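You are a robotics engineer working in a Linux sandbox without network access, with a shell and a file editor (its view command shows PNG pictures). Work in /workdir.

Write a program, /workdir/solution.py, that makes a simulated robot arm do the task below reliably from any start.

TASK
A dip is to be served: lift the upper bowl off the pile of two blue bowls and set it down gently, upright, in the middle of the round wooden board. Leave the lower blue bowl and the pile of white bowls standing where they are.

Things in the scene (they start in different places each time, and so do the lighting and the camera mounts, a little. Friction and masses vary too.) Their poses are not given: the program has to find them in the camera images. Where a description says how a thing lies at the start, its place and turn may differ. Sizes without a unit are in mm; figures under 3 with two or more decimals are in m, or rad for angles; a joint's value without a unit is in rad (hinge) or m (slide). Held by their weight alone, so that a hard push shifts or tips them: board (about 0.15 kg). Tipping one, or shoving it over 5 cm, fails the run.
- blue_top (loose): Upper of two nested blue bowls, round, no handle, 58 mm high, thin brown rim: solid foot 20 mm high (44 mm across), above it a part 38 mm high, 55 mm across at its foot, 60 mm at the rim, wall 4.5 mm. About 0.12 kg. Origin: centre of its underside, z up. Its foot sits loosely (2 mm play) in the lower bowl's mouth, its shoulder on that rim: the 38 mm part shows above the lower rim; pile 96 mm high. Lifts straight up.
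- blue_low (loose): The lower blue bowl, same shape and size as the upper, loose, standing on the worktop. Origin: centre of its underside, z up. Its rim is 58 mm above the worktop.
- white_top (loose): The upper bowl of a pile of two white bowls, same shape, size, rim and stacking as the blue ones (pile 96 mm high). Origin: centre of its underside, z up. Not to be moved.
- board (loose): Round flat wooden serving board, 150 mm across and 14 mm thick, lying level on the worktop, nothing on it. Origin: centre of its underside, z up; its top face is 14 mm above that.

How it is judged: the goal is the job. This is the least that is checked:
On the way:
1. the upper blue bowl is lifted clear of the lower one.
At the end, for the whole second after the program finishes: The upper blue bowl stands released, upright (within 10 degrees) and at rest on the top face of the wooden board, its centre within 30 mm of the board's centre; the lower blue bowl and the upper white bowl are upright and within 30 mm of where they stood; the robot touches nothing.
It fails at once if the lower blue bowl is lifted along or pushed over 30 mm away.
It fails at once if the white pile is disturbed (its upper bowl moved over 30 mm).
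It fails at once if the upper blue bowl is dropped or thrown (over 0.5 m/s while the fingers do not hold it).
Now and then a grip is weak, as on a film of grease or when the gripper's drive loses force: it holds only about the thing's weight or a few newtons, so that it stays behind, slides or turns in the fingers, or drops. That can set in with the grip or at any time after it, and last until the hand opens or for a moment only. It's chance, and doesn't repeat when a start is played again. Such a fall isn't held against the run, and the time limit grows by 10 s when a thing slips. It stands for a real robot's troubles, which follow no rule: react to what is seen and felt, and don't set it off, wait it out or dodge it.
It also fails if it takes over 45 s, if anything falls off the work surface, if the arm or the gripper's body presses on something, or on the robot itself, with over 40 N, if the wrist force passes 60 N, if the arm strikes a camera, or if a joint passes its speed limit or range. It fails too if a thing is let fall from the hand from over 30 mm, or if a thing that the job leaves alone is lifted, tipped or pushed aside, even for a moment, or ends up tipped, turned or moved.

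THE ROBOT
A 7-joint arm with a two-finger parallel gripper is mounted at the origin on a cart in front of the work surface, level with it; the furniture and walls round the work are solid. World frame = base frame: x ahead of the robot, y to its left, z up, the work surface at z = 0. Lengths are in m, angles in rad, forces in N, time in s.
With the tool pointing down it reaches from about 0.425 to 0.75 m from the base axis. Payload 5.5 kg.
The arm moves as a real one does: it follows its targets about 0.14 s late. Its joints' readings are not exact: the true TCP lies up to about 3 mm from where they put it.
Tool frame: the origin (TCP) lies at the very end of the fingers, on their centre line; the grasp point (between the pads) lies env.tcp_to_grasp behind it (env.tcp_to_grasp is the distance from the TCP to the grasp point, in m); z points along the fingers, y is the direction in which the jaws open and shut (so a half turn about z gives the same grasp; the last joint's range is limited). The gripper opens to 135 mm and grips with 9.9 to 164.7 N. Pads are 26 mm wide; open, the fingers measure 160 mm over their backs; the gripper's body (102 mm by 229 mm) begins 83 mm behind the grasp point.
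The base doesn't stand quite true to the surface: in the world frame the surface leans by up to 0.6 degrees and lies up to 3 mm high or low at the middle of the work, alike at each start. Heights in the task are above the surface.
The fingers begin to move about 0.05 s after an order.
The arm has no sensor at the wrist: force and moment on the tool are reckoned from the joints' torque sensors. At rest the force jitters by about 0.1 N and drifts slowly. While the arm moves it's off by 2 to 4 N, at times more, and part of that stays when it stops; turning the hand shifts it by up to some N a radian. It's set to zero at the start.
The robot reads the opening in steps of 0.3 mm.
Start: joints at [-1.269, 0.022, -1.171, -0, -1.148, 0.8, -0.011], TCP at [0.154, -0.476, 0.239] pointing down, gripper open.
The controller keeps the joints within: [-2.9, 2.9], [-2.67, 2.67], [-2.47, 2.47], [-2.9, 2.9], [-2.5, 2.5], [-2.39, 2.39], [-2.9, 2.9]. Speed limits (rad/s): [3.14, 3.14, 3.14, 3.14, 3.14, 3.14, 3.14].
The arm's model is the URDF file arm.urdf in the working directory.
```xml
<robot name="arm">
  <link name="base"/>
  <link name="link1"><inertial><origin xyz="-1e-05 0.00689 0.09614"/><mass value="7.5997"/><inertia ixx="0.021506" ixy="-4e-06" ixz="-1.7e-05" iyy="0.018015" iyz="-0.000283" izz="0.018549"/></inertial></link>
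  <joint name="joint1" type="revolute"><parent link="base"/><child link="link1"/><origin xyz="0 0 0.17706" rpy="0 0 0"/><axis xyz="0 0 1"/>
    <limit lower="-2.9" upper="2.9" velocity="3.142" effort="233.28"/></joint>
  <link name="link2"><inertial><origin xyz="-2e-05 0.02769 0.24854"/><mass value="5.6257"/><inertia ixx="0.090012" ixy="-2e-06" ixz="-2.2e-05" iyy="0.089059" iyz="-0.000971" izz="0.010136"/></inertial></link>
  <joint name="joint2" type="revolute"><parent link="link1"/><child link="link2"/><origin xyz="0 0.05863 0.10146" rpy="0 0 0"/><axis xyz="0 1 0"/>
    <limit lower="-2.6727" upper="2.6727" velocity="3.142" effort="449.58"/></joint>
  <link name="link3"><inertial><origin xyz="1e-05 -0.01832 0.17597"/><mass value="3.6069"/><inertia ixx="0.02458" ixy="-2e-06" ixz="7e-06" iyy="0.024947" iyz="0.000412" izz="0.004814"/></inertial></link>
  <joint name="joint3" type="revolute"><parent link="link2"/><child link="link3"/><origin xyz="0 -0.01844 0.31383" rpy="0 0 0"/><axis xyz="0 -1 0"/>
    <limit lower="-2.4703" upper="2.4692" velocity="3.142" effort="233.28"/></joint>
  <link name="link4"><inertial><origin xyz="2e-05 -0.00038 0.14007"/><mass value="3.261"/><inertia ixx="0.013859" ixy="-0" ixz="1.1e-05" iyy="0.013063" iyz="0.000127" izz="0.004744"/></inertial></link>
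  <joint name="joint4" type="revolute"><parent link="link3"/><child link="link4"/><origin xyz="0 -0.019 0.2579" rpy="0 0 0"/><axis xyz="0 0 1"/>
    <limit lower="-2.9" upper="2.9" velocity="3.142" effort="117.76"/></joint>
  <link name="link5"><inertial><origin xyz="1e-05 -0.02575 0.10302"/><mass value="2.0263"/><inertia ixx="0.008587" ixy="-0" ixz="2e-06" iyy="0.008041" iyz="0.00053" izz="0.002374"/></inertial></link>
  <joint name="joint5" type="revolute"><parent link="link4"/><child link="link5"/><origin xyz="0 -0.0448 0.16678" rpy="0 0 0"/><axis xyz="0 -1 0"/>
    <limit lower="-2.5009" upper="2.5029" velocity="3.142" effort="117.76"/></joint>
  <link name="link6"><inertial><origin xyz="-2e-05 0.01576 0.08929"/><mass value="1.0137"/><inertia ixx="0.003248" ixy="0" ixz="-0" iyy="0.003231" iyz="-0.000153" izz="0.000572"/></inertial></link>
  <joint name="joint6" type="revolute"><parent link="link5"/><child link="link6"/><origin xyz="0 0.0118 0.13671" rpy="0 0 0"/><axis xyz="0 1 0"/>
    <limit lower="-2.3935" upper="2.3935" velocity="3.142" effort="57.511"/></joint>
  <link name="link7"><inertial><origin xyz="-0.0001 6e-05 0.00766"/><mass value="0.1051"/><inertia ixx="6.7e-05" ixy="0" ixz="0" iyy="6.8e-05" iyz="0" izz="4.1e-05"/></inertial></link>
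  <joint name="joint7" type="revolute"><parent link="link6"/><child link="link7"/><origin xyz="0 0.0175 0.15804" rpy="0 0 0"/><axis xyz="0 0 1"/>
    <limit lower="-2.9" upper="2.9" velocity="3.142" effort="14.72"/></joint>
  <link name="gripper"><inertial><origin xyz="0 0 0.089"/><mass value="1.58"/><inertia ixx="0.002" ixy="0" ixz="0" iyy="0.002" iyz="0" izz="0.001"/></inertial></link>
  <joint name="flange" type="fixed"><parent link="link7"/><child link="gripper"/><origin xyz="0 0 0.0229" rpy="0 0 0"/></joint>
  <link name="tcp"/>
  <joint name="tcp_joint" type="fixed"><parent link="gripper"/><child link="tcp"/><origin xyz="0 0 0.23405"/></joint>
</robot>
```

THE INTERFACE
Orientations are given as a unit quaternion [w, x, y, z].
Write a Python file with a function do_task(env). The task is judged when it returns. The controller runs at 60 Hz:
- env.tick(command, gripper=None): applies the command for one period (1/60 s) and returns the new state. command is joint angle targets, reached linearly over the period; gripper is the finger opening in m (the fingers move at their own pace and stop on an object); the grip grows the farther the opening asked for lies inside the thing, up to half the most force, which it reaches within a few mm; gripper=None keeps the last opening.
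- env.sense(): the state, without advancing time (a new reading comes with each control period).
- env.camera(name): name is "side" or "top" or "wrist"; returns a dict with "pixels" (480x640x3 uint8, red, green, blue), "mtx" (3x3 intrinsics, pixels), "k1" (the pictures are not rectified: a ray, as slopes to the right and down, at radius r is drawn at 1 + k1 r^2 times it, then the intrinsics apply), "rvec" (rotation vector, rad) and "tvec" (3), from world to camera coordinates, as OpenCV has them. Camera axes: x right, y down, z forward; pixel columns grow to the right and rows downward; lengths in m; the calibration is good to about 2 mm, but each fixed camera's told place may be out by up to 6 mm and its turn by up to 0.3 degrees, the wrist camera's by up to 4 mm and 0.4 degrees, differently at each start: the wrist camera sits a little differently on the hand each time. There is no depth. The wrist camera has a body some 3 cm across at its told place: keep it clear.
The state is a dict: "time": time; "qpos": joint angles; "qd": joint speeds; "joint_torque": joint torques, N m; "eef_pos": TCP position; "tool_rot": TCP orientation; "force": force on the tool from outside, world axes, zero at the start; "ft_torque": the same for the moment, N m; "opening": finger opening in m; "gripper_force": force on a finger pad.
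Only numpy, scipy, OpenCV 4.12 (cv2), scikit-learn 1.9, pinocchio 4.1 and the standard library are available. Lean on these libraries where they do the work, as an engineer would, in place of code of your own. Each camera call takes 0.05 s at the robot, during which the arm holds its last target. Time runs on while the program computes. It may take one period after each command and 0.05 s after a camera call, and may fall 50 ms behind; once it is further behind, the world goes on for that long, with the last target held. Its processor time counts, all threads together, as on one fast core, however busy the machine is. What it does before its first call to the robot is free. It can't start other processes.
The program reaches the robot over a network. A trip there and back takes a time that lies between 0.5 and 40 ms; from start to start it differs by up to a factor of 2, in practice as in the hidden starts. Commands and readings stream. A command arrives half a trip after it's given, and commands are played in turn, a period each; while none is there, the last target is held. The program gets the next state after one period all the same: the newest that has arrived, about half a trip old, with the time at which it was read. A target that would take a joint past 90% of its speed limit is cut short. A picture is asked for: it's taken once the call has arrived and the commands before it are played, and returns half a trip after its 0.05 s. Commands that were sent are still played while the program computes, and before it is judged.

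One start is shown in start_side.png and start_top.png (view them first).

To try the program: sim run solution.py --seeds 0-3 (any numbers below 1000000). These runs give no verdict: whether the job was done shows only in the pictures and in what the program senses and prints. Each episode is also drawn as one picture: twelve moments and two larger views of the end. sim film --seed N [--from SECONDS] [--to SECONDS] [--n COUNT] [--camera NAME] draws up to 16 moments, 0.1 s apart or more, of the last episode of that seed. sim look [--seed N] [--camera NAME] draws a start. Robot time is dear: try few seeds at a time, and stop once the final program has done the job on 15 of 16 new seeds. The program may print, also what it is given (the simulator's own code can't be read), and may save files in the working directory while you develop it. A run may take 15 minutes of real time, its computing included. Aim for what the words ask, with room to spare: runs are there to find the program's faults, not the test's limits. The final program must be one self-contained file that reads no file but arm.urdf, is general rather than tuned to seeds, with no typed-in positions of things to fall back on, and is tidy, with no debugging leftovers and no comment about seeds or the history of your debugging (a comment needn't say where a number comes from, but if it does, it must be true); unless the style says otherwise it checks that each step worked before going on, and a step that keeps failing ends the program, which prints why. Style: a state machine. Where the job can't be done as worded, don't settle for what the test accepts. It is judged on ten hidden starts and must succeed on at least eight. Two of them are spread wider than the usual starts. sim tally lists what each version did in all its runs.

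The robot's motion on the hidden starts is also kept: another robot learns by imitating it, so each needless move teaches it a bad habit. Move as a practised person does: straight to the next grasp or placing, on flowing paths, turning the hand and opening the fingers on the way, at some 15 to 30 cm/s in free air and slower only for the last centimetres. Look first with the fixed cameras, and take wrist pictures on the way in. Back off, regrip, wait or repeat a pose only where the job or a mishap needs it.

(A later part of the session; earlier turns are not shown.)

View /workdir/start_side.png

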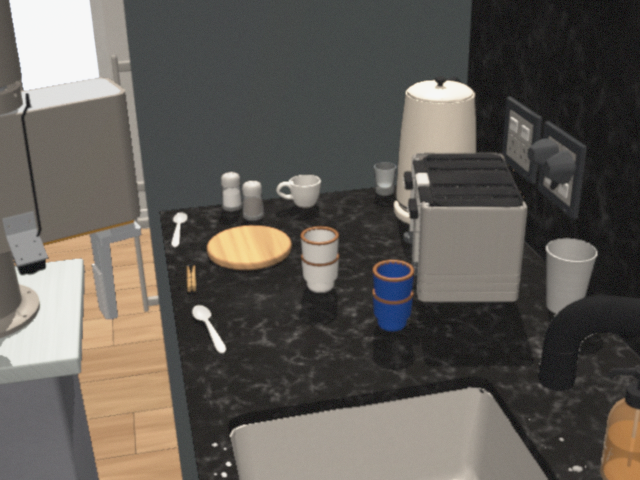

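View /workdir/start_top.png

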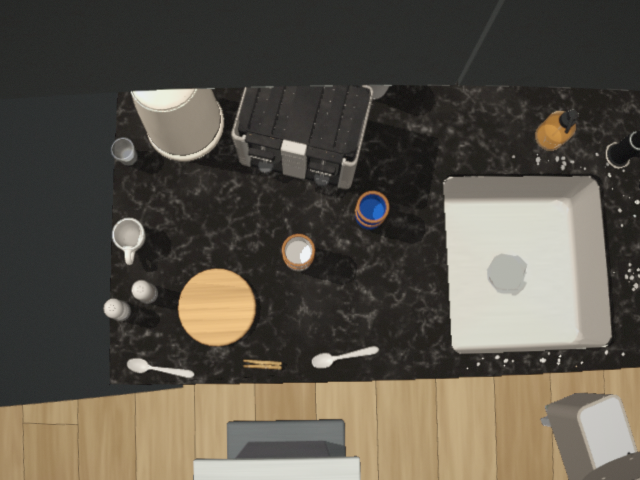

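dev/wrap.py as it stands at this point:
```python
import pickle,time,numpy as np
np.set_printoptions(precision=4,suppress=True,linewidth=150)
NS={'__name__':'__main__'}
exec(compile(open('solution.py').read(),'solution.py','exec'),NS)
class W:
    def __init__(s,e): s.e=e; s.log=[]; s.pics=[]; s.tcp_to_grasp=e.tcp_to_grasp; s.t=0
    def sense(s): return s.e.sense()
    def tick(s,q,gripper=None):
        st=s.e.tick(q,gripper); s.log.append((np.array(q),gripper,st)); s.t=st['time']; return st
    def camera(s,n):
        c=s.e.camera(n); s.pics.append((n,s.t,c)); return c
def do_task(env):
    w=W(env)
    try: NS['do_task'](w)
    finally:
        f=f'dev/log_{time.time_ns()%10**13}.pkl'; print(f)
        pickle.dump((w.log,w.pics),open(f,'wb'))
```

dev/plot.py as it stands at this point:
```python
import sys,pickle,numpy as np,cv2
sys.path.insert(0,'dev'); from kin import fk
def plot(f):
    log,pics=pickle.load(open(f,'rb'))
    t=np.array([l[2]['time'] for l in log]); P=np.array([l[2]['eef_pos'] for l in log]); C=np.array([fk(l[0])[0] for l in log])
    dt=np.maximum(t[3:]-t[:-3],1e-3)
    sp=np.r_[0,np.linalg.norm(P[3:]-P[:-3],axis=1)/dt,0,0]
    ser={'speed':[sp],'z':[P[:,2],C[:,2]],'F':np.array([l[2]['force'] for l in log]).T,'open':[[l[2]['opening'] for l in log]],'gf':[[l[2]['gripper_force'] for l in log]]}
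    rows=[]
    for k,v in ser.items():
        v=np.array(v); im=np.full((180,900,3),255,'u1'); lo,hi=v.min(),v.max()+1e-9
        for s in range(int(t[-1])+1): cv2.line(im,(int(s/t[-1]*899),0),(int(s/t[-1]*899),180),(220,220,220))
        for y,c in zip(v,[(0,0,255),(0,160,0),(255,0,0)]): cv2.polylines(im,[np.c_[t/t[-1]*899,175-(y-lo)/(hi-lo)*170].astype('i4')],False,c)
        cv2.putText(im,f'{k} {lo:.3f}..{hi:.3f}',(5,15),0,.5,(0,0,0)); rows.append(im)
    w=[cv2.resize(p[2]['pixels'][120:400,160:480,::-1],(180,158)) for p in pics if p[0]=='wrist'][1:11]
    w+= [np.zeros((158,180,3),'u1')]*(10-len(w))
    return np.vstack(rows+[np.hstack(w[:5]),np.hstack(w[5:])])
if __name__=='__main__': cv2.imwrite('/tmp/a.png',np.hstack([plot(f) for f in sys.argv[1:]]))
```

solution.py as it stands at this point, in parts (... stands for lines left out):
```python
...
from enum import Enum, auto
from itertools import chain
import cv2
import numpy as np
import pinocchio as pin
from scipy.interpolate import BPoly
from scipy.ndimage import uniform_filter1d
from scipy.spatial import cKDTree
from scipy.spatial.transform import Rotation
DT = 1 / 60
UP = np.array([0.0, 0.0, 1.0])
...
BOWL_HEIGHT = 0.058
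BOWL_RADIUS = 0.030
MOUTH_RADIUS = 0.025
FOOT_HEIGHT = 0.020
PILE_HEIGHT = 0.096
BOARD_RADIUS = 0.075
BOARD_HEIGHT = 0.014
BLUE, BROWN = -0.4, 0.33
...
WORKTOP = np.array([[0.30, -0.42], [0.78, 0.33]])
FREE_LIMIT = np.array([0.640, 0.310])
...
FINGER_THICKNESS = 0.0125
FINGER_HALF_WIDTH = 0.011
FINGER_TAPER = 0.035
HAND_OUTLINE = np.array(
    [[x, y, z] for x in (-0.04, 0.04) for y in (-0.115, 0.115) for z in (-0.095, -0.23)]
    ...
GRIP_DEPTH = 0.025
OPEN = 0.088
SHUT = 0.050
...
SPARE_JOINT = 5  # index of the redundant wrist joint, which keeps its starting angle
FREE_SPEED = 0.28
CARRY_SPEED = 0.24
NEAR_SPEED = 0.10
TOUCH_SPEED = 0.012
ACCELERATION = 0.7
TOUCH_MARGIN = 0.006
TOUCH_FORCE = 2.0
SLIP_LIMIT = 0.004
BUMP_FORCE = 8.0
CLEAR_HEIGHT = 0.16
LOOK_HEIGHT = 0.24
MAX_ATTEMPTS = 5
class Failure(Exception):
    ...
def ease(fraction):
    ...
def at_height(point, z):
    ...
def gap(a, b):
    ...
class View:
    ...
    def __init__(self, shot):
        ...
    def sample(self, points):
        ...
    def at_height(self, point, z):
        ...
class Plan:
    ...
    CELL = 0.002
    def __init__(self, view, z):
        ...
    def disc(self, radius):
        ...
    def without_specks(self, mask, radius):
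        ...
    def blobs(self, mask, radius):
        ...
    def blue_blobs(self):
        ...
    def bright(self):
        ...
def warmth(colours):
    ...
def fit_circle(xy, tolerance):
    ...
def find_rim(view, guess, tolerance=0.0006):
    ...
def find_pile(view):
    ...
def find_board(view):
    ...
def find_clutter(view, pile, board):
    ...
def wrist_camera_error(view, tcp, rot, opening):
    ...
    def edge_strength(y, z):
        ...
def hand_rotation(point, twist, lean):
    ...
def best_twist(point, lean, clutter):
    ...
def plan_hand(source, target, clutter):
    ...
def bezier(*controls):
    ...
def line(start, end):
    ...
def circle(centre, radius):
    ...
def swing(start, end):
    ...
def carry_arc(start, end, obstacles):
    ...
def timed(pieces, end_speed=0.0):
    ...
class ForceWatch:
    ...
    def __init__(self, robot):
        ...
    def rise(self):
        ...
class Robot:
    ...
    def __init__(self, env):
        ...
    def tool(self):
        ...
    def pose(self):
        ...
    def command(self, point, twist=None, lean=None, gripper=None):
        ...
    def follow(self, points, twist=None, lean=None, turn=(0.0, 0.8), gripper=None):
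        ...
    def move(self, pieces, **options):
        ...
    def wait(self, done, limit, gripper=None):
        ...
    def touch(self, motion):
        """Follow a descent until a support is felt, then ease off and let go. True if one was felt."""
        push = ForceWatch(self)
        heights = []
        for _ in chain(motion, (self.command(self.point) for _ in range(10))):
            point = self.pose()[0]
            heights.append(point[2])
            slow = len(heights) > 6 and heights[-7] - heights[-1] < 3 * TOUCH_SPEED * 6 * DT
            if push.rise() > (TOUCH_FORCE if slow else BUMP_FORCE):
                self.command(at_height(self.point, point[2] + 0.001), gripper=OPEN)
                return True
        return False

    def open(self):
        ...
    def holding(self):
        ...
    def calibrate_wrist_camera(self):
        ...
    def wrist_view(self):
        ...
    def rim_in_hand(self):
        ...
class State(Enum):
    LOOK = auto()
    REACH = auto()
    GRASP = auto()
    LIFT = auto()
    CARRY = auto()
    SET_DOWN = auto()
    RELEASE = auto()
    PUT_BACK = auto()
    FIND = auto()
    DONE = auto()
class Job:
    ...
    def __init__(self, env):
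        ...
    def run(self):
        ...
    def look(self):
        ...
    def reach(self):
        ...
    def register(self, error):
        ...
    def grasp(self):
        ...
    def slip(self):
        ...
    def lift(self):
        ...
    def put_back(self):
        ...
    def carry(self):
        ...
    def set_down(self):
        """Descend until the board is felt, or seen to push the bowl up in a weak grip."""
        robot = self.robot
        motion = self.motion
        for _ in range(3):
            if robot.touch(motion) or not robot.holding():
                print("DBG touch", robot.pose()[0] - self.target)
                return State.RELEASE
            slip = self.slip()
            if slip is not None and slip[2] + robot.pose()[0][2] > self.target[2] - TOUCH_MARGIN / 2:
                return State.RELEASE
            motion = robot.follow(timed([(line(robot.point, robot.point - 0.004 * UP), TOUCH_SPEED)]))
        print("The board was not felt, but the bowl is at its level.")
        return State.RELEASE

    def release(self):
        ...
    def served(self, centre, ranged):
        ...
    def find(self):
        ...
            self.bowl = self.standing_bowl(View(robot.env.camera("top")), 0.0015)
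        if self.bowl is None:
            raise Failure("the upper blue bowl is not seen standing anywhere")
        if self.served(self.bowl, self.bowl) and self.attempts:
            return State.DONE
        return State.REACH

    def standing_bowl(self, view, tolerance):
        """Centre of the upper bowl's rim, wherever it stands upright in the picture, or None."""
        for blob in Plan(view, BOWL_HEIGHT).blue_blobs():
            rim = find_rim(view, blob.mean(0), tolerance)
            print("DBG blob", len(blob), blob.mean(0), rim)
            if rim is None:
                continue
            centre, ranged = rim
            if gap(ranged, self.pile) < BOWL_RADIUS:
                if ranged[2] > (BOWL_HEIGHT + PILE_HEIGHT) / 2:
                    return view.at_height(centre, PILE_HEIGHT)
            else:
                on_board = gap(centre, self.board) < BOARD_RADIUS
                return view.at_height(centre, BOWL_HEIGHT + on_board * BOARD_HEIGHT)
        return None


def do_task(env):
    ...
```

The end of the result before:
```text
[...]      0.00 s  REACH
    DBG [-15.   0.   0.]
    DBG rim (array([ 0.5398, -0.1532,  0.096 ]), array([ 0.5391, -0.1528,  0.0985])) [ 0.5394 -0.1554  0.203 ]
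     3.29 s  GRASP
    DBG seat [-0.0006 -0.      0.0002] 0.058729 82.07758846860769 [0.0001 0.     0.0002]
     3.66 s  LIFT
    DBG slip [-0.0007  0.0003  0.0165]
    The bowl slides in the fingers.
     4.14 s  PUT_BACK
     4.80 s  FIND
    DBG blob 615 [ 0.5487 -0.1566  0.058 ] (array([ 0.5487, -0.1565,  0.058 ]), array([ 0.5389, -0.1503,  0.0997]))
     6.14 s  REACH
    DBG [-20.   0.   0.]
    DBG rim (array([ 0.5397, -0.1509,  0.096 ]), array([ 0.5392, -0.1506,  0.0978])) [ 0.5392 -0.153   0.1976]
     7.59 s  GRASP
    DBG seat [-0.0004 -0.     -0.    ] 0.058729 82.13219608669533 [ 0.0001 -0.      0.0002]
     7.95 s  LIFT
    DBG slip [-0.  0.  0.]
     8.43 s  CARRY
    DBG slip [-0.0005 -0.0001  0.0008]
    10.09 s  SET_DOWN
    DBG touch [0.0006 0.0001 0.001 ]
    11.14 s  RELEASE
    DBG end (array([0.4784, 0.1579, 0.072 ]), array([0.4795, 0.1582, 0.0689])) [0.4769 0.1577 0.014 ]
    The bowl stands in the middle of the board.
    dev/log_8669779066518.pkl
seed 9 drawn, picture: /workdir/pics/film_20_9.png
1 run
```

```bash
cd /workdir; python - <<'E'
import pickle,numpy as np,cv2
r=[]
for f in ('8604098064837','8532212696015','8614793297364'):
    log,pics=pickle.load(open(f'dev/log_{f}.pkl','rb'))
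    i=[k for k,p in enumerate(pics) if p[0]=='top'][1]
    r.append(np.vstack([pics[i-1][2]['pixels'],cv2.resize(pics[i][2]['pixels'][120:360,150:470],(640,480),interpolation=cv2.INTER_CUBIC)]))
cv2.imwrite('/tmp/a.png',np.hstack(r)[...,::-1])
E
```

View /tmp/a.png

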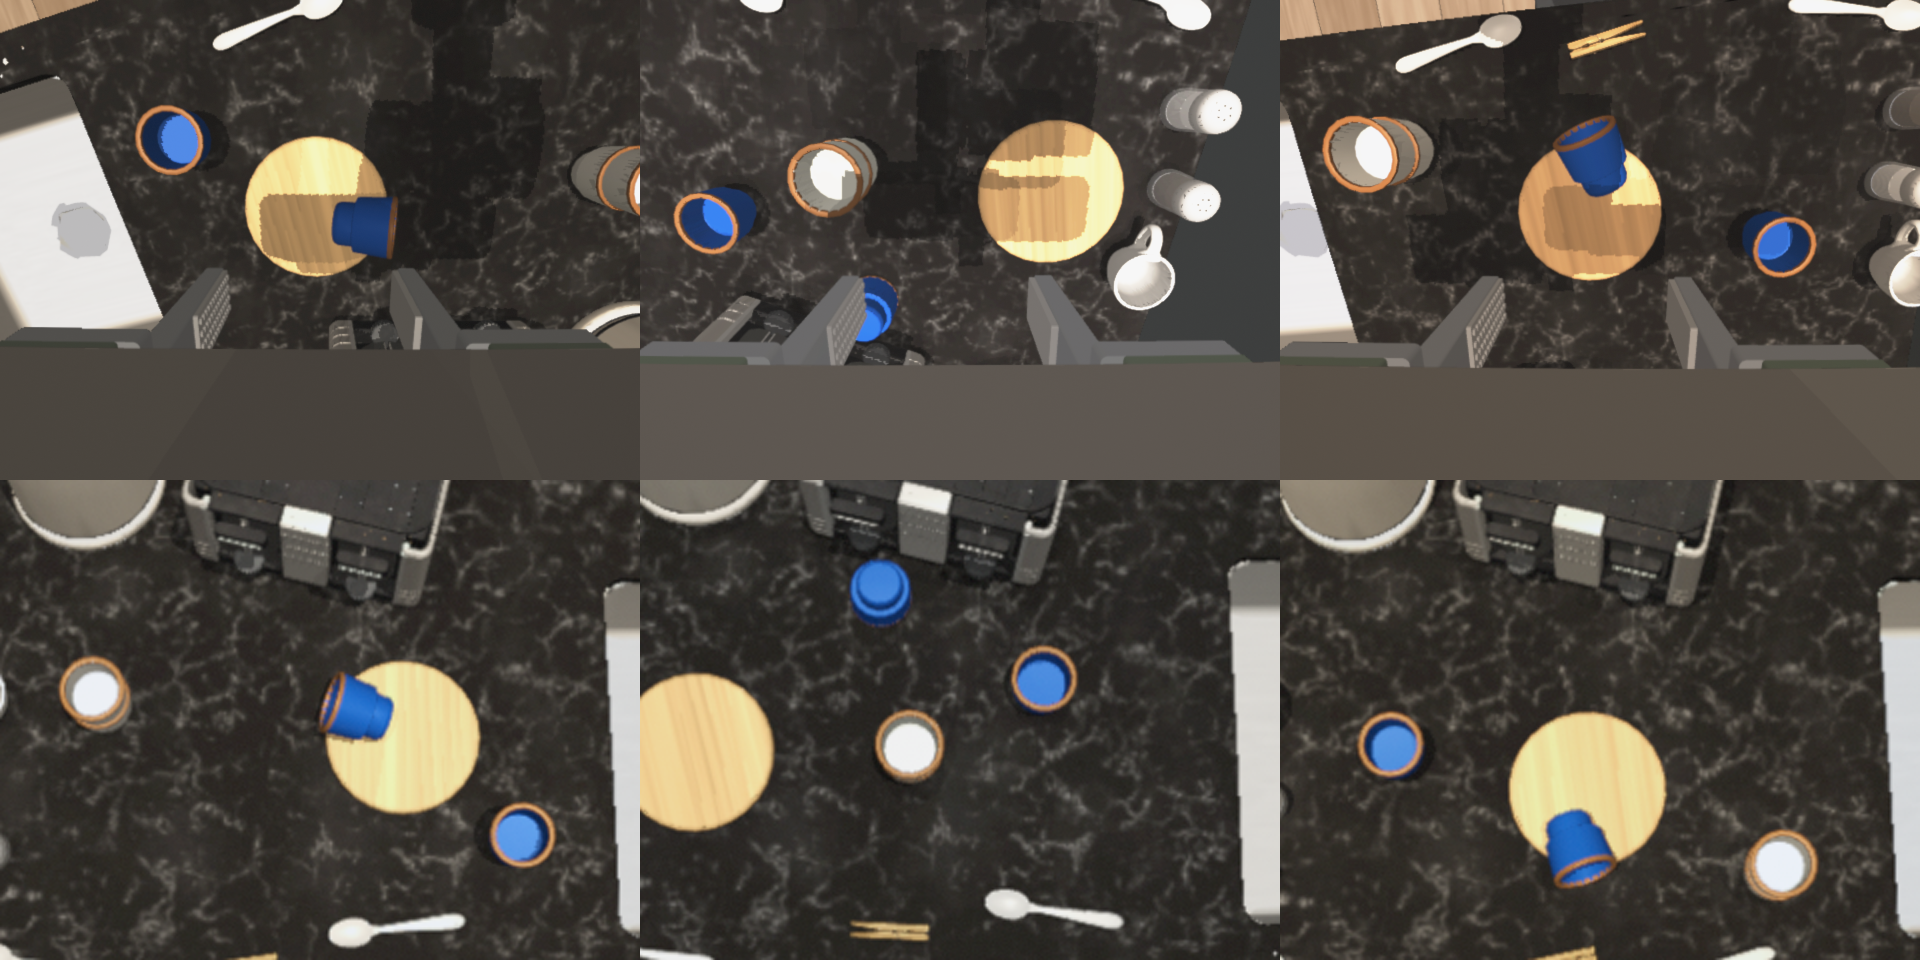

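```bash
cd /workdir; python - <<'E'
s=open('solution.py').read()
def rep(a,b,n=1):
    global s
    assert s.count(a)>=1,a
    s=s.replace(a,b)
rep('''            if gap(ranged, self.pile) < BOWL_RADIUS:
                if ranged[2] > (BOWL_HEIGHT + PILE_HEIGHT) / 2:
                    return view.at_height(centre, PILE_HEIGHT)
            else:
                on_board = gap(centre, self.board) < BOARD_RADIUS
                return view.at_height(centre, BOWL_HEIGHT + on_board * BOARD_HEIGHT)
''','''            if gap(ranged, self.pile) < BOWL_RADIUS:
                height = PILE_HEIGHT
            else:
                height = BOWL_HEIGHT + self.support(centre)
            if abs(ranged[2] - height) < 0.018:
                return view.at_height(centre, height)
''')
rep('''    def standing_bowl(''','''    def support(self, point):
        return BOARD_HEIGHT if gap(point, self.board) < BOARD_RADIUS else 0.0

    def standing_bowl(''')
rep('''            point = self.pose()[0]
            heights''','''            if not self.holding():
                break
            point = self.pose()[0]
            heights''')
rep('''            if robot.touch(motion) or not robot.holding():
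                print("DBG touch", robot.pose()[0] - self.target)
                return State.RELEASE
''','''            if robot.touch(motion):
                print("DBG touch", robot.pose()[0] - self.target)
                return State.RELEASE
            if not robot.holding():
                print("The bowl fell out of the fingers.")
                return State.FIND
''')
open('solution.py','w').write(s)
s=open('dev/wrap.py').read()
s=s.replace("print(f)","gf=[round(l[2]['gripper_force']) for l in w.log if l[1] is None and .05<l[2]['opening']<.062]; print(f,'GF',gf[5::15])")
open('dev/wrap.py','w').write(s)
E
sim run dev/wrap.py --seeds 10-21 > dev/r1.txt; grep -vE '  (LOOK|REACH|GRASP|LIFT|CARRY|SET_DOWN|RELEASE)$|drawn|printed|DBG rim' dev/r1.txt | sed 's/(forces.*)://'
```

```text
seed 10: ran (8.84 s, 0.07 s of it while the program computed)
  peaks  {'wrist_N': 13.03, 'joint_speed': 0.19}
    DBG [ 0.4775 -0.1947  0.096 ] [0.5473 0.0792 0.014 ] [ 0.0017  0.0017 -0.0042]
    DBG [0. 0. 0.]
    DBG seat [ 0.0008 -0.0002 -0.0003] 0.05901 82.06672508577412 [ 0.0004 -0.0001  0.001 ]
    DBG slip [-0.0001 -0.      0.0002]
    DBG slip [-0.      0.      0.0001]
    DBG touch [ 0.0001  0.0001 -0.0002]
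    DBG end (array([0.5506, 0.0722, 0.072 ]), array([0.5499, 0.0722, 0.0741])) [0.5503 0.0727 0.014 ]
    The bowl stands in the middle of the board.
    dev/log_8766899174137.pkl GF [82, 82, 82, 82, 82, 82, 82, 82, 82, 82, 82, 82]
seed 11: ran (9.79 s)
  peaks  {'wrist_N': 12.6, 'joint_speed': 0.26}
    DBG [0.4307 0.1944 0.096 ] [ 0.4345 -0.0944  0.014 ] [ 0.0026 -0.0021 -0.0024]
    DBG [40.  0.  0.]
    DBG seat [ 0.0012  0.0003 -0.0004] 0.059572 82.11806540847192 [0.     0.0005 0.0003]
    DBG slip [-0.      0.      0.0001]
    DBG slip [ 0.0003 -0.0001 -0.0003]
    DBG touch [0.0002 0.0001 0.0001]
    DBG end (array([ 0.4448, -0.091 ,  0.072 ]), array([ 0.444 , -0.0908,  0.0743])) [ 0.4445 -0.0915  0.014 ]
    The bowl stands in the middle of the board.
    dev/log_8771166651117.pkl GF [82, 82, 82, 82, 82, 82, 82, 82, 82, 82, 82]
seed 12: ran (8.83 s)
  peaks  {'wrist_N': 13.79, 'joint_speed': 0.19}
    DBG [ 0.4718 -0.1171  0.096 ] [0.5101 0.1348 0.014 ] [-0.0022 -0.0003  0.0019]
    DBG [-5.  0.  0.]
    DBG seat [0.0006 0.0001 0.0011] 0.060414999999999996 82.13384221424349 [ 0.0004 -0.0001  0.001 ]
    DBG slip [-0.     -0.      0.0001]
    DBG slip [ 0.  0. -0.]
    DBG touch [0.0002 0.0001 0.0001]
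    DBG end (array([0.5141, 0.1275, 0.072 ]), array([0.5136, 0.1274, 0.0733])) [0.5137 0.1276 0.014 ]
    The bowl stands in the middle of the board.
    dev/log_8768425414651.pkl GF [82, 82, 82, 82, 82, 82, 82, 82, 82, 82, 82]
seed 13: ran (9.02 s)
  peaks  {'wrist_N': 13.23, 'joint_speed': 0.19}
    DBG [ 0.4671 -0.1537  0.096 ] [0.5516 0.1735 0.014 ] [-0.0009 -0.0029  0.0002]
    DBG [ 0. 10.  0.]
    DBG seat [ 0.      0.     -0.0006] 0.059572 82.11282879550083 [ 0.0001 -0.      0.0002]
    DBG slip [-0.      0.      0.0001]
    DBG slip [-0.0001  0.      0.0003]
    DBG touch [ 0.0001  0.0001 -0.0002]
    DBG end (array([0.5509, 0.1692, 0.072 ]), array([0.5505, 0.169 , 0.0732])) [0.5506 0.169  0.014 ]
    The bowl stands in the middle of the board.
    dev/log_8769291441760.pkl GF [82, 82, 82, 82, 82, 82, 82, 82, 82, 82, 82, 82, 82]
seed 14: ran (8.91 s)
  peaks  {'wrist_N': 10.38, 'joint_speed': 0.23}
    DBG [0.5917 0.0194 0.096 ] [0.4306 0.0827 0.014 ] [ 0.0008 -0.0018 -0.0003]
    DBG [ 0.  0. 12.]
    DBG seat [-0.0008 -0.0001  0.0014] 0.060134 82.1091572315072 [ 0.0002 -0.0001  0.0004]
    DBG slip [-0.0001  0.      0.0001]
    DBG slip [ 0.0002  0.     -0.0004]
    DBG touch [0.0003 0.0003 0.0017]
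    DBG end (array([0.4378, 0.0736, 0.072 ]), array([0.438 , 0.0736, 0.0717])) [0.4359 0.0733 0.014 ]
    The bowl stands in the middle of the board.
    dev/log_8784780168131.pkl GF [82, 82, 82, 82, 82, 82, 82, 82, 82]
seed 15: ran (9.86 s)
  peaks  {'wrist_N': 11.76, 'joint_speed': 0.23}
    DBG [0.4247 0.2018 0.096 ] [ 0.5219 -0.0864  0.014 ] [-0.0012  0.0031  0.0017]
    DBG [25.  0.  0.]
    DBG seat [ 0.0016  0.0002 -0.0005] 0.060414999999999996 82.14167241880205 [0.0001 0.0002 0.0004]
    DBG slip [-0.     -0.      0.0001]
    DBG slip [-0.0001 -0.      0.0004]
    DBG touch [ 0.0002  0.     -0.0007]
    DBG end (array([ 0.5263, -0.0877,  0.072 ]), array([ 0.5263, -0.0877,  0.0718])) [ 0.5264 -0.0878  0.014 ]
    The bowl stands in the middle of the board.
    dev/log_8789389319525.pkl GF [82, 82, 82, 82, 82, 82, 82, 82, 82, 82, 82, 82]
seed 16: ran (12.82 s)
  peaks  {'wrist_N': 12.36, 'joint_speed': 0.22}
    DBG [ 0.4808 -0.1644  0.096 ] [0.5438 0.1055 0.014 ] [ 0.0016 -0.0001  0.0009]
    DBG [-30.   0.   0.]
    DBG seat [0.0009 0.0002 0.0007] 0.059290999999999996 82.05628469622512 [ 0.0005 -0.0001  0.0013]
    DBG slip [0.0014 0.     0.0158]
    The bowl slides in the fingers.
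     3.89 s  PUT_BACK
     4.22 s  FIND
    DBG blob 607 [ 0.4923 -0.1698  0.058 ] (array([ 0.4922, -0.1702,  0.058 ]), array([ 0.4851, -0.1609,  0.0991]))
    DBG [-30.   0.   0.]
    DBG seat [ 0.0007  0.0002 -0.0006] 0.058166999999999996 82.13039211113937 [0.0001 0.0002 0.0002]
    DBG slip [-0.     -0.      0.0001]
    DBG slip [-0.      0.     -0.0002]
    DBG touch [0.0002 0.0001 0.    ]
    DBG end (array([0.5501, 0.1062, 0.072 ]), array([0.5507, 0.1063, 0.0705])) [0.5497 0.1063 0.014 ]
    The bowl stands in the middle of the board.
    dev/log_8822941131688.pkl GF [62, 7, 82, 82, 82, 82, 82, 82, 82, 82, 82, 82, 82, 82]
seed 17: ran (8.79 s)
  peaks  {'wrist_N': 14.46, 'joint_speed': 0.23}
    DBG [0.4234 0.0866 0.096 ] [ 0.5054 -0.0363  0.014 ] [-0.0035  0.0002  0.0025]
    DBG [0. 0. 0.]
    DBG seat [-0.      0.0004  0.0009] 0.060414999999999996 82.13011119514704 [0.0002 0.0001 0.0003]
    DBG slip [-0.0001 -0.      0.0002]
    DBG slip [-0.0001 -0.0001  0.0004]
    DBG touch [ 0.0003  0.     -0.0005]
    DBG end (array([ 0.5151, -0.0384,  0.072 ]), array([ 0.5151, -0.0384,  0.0718])) [ 0.5145 -0.0391  0.014 ]
    The bowl stands in the middle of the board.
    dev/log_8790725223429.pkl GF [82, 82, 82, 82, 82, 82, 82, 82, 82]
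seed 18: ran (10.0 s)
  peaks  {'wrist_N': 14.42, 'joint_speed': 0.38}
    DBG [0.4612 0.2154 0.096 ] [ 0.4934 -0.0862  0.014 ] [ 0.0018 -0.0011  0.0008]
    DBG [60.  0.  0.]
    DBG seat [ 0.0012  0.0004 -0.0012] 0.059572 82.12641072664496 [-0.      0.0004  0.0002]
    DBG slip [-0.      0.      0.0001]
    DBG slip [ 0.0003 -0.0001 -0.0005]
    DBG touch [ 0.0003  0.     -0.0002]
    DBG end (array([ 0.494 , -0.0885,  0.072 ]), array([ 0.4931, -0.0883,  0.0744])) [ 0.4938 -0.0889  0.014 ]
    The bowl stands in the middle of the board.
    dev/log_8810438736857.pkl GF [82, 82, 82, 82, 82, 82, 82, 82, 82, 82, 82, 82]
seed 19: ran (8.82 s)
  peaks  {'wrist_N': 13.42, 'joint_speed': 0.19}
    DBG [ 0.5282 -0.0243  0.096 ] [0.5066 0.169  0.014 ] [-0.0001  0.0017 -0.0014]
    DBG [0. 0. 0.]
    DBG seat [-0.0005  0.0004  0.0003] 0.059853 82.10189538533086 [0.0001 0.0001 0.0002]
    DBG slip [-0. -0.  0.]
    DBG slip [ 0.0002  0.     -0.0003]
    DBG touch [0.0002 0.0001 0.0006]
    DBG end (array([0.5081, 0.1617, 0.072 ]), array([0.5079, 0.1616, 0.0727])) [0.507  0.1609 0.014 ]
    The bowl stands in the middle of the board.
    dev/log_8814533347276.pkl GF [82, 82, 82, 82, 82, 82, 82, 82, 82, 82]
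seed 20: ran (8.67 s)
  peaks  {'wrist_N': 12.71, 'joint_speed': 0.2}
    DBG [0.5145 0.0451 0.096 ] [ 0.4344 -0.0761  0.014 ] [-0.0008 -0.0011  0.0003]
    DBG [0. 0. 0.]
    DBG seat [ 0.0006 -0.0001  0.0005] 0.05901 82.05881139281473 [0.0002 0.     0.0003]
    DBG slip [-0.      0.      0.0001]
    DBG slip [-0.0001  0.      0.0003]
    DBG touch [0.0002 0.     0.0009]
    DBG end (array([ 0.4408, -0.0729,  0.072 ]), array([ 0.4405, -0.0728,  0.0727])) [ 0.44   -0.0725  0.014 ]
    The bowl stands in the middle of the board.
    dev/log_8815805536863.pkl GF [82, 82, 82, 82, 82, 82, 82, 82, 82]
seed 21: ran (9.06 s)
  peaks  {'wrist_N': 5.03, 'joint_speed': 0.2}
    DBG [ 0.6157 -0.1749  0.096 ] [0.4766 0.1059 0.014 ] [-0.0022 -0.0011 -0.    ]
    DBG [25.  0. 16.]
    DBG seat [-0.0007  0.0001  0.0001] 0.060134 82.10858871132587 [ 0.0001 -0.0001  0.0004]
    DBG slip [-0.     -0.     -0.0001]
    DBG slip [-0.0003 -0.      0.0009]
    DBG touch [0.0006 0.0001 0.0018]
    DBG end (array([0.4761, 0.0989, 0.072 ]), array([0.4754, 0.0988, 0.0732])) [0.4738 0.0984 0.014 ]
    The bowl stands in the middle of the board.
    dev/log_8845731969650.pkl GF [82, 82, 82, 82, 82, 82, 82, 82, 82, 82, 82]
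12 run
```

```bash
cd /workdir; python dev/plot.py dev/log_8822941131688.pkl dev/log_8810438736857.pkl; python - <<'E'
import cv2,glob,numpy as np
cv2.imwrite('/tmp/b.png',np.hstack([cv2.imread(glob.glob(f'pics/film_*_{s}.png')[0]) for s in (18,21)]))
E
```

View /tmp/a.png

View /tmp/b.png

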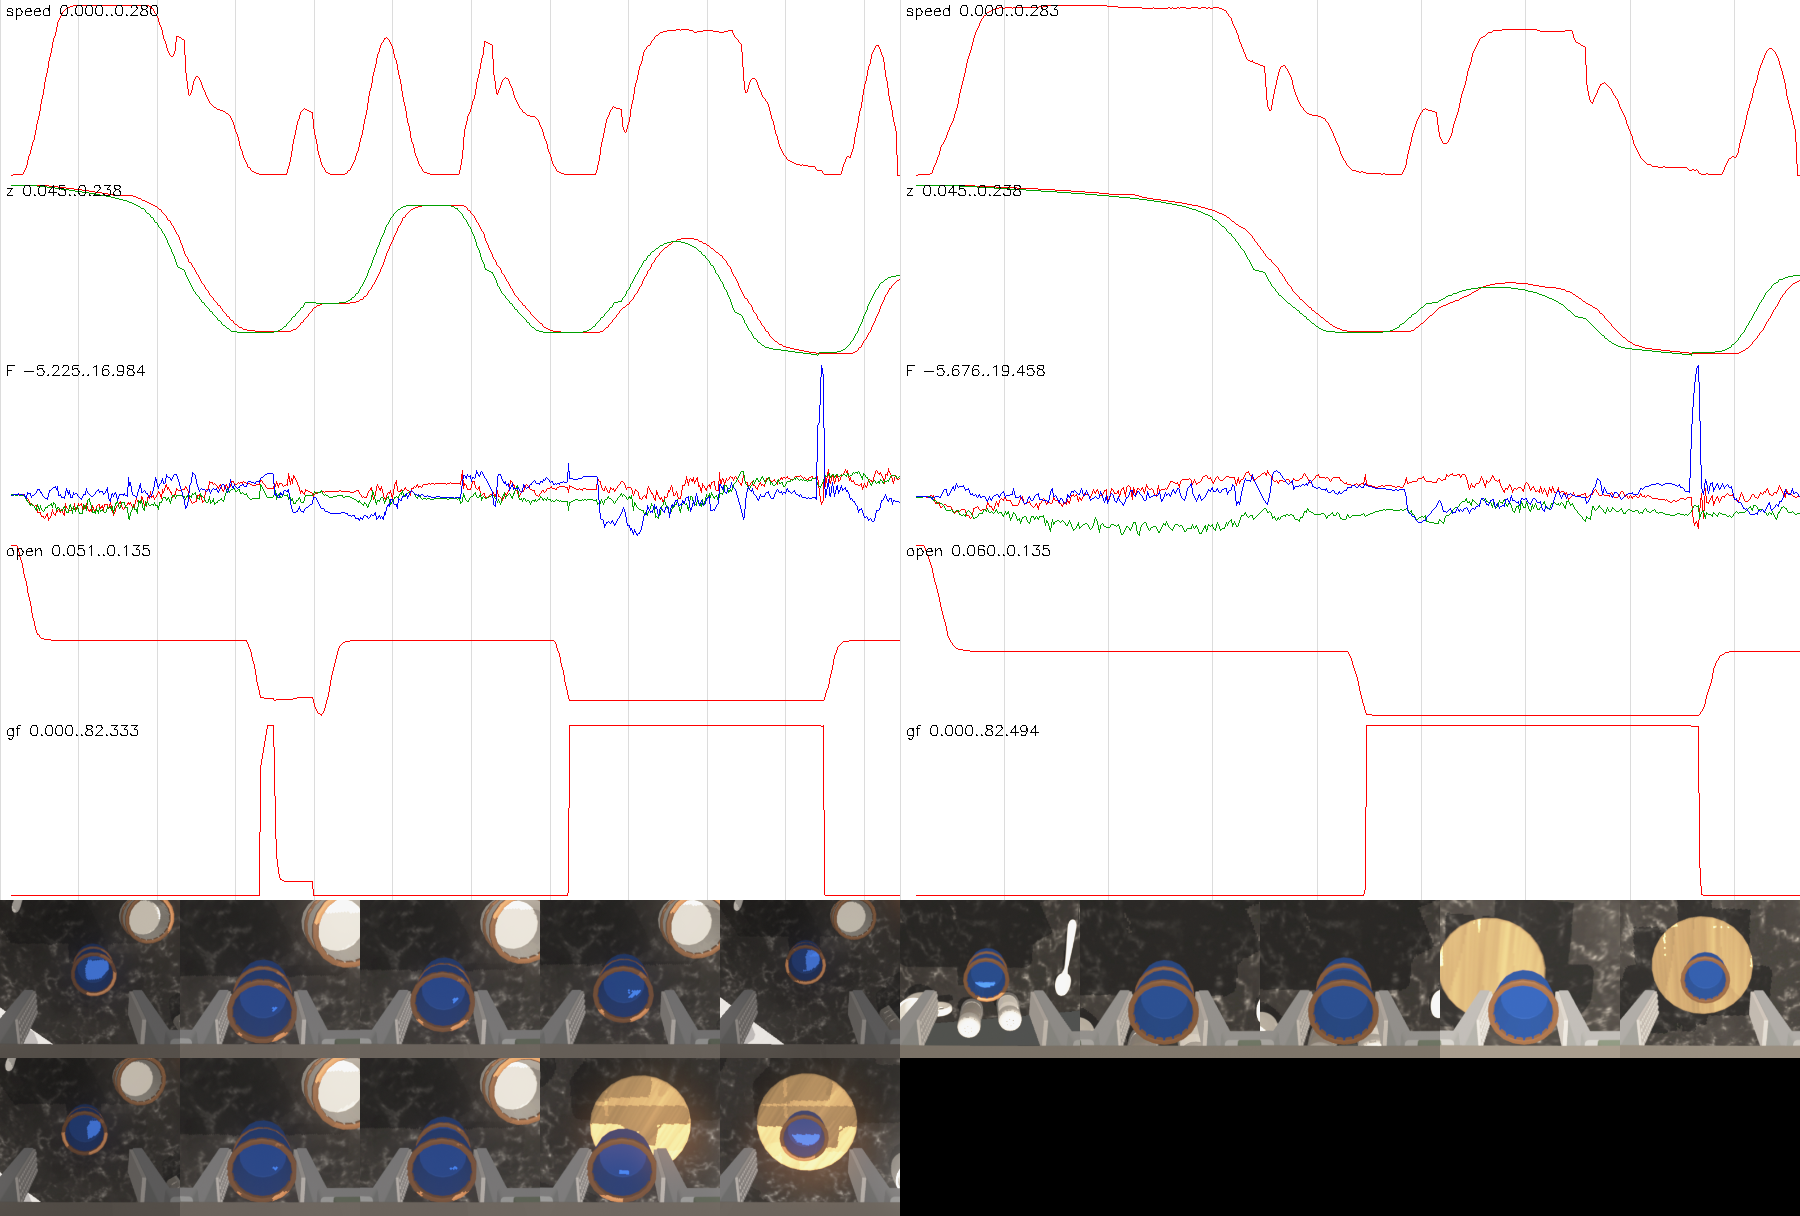

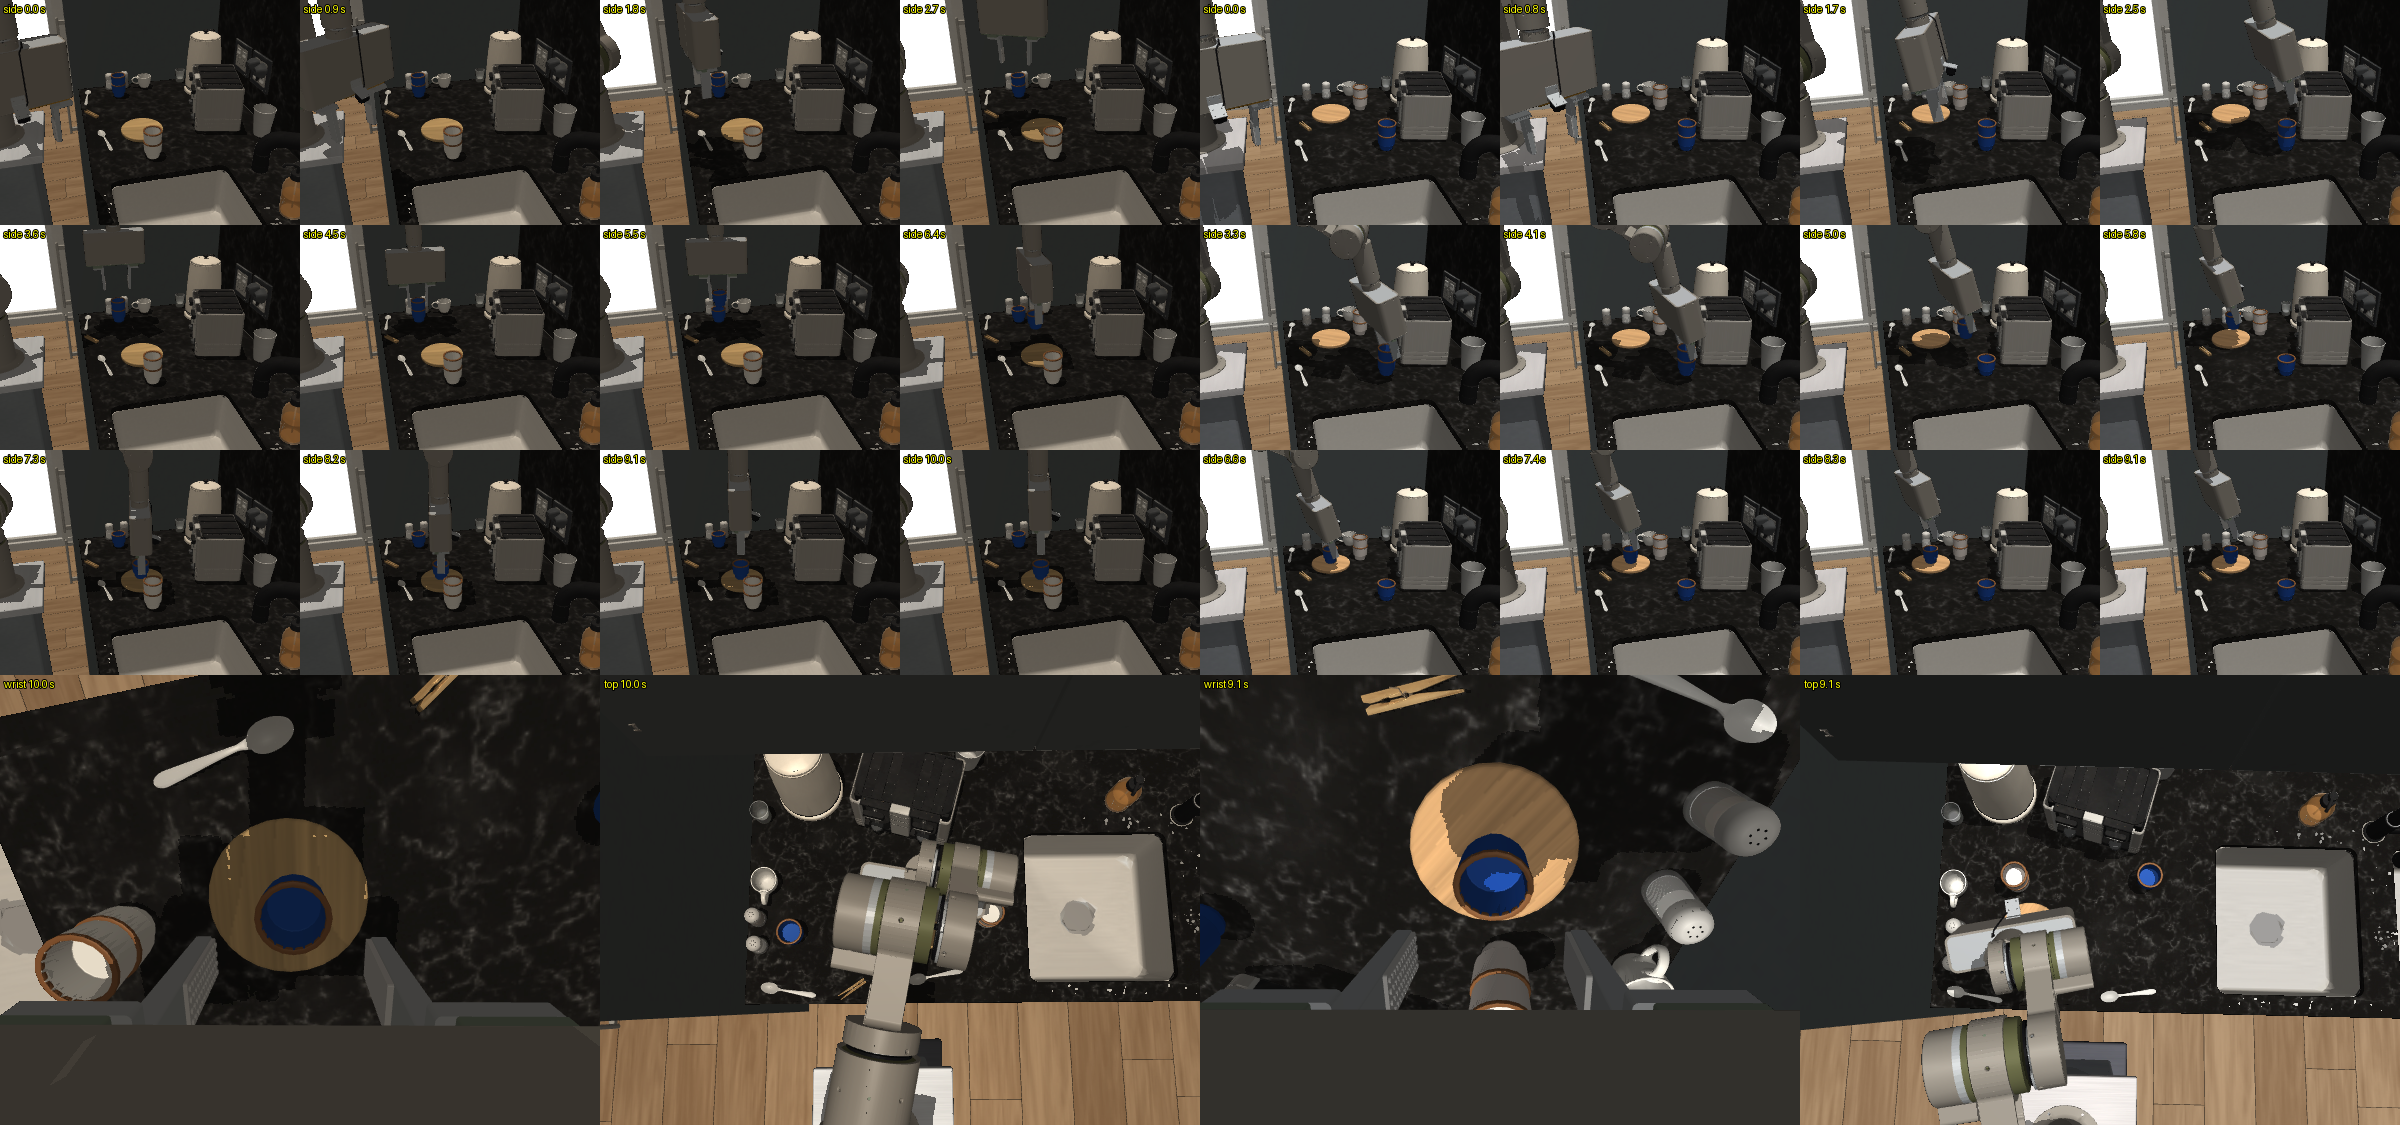

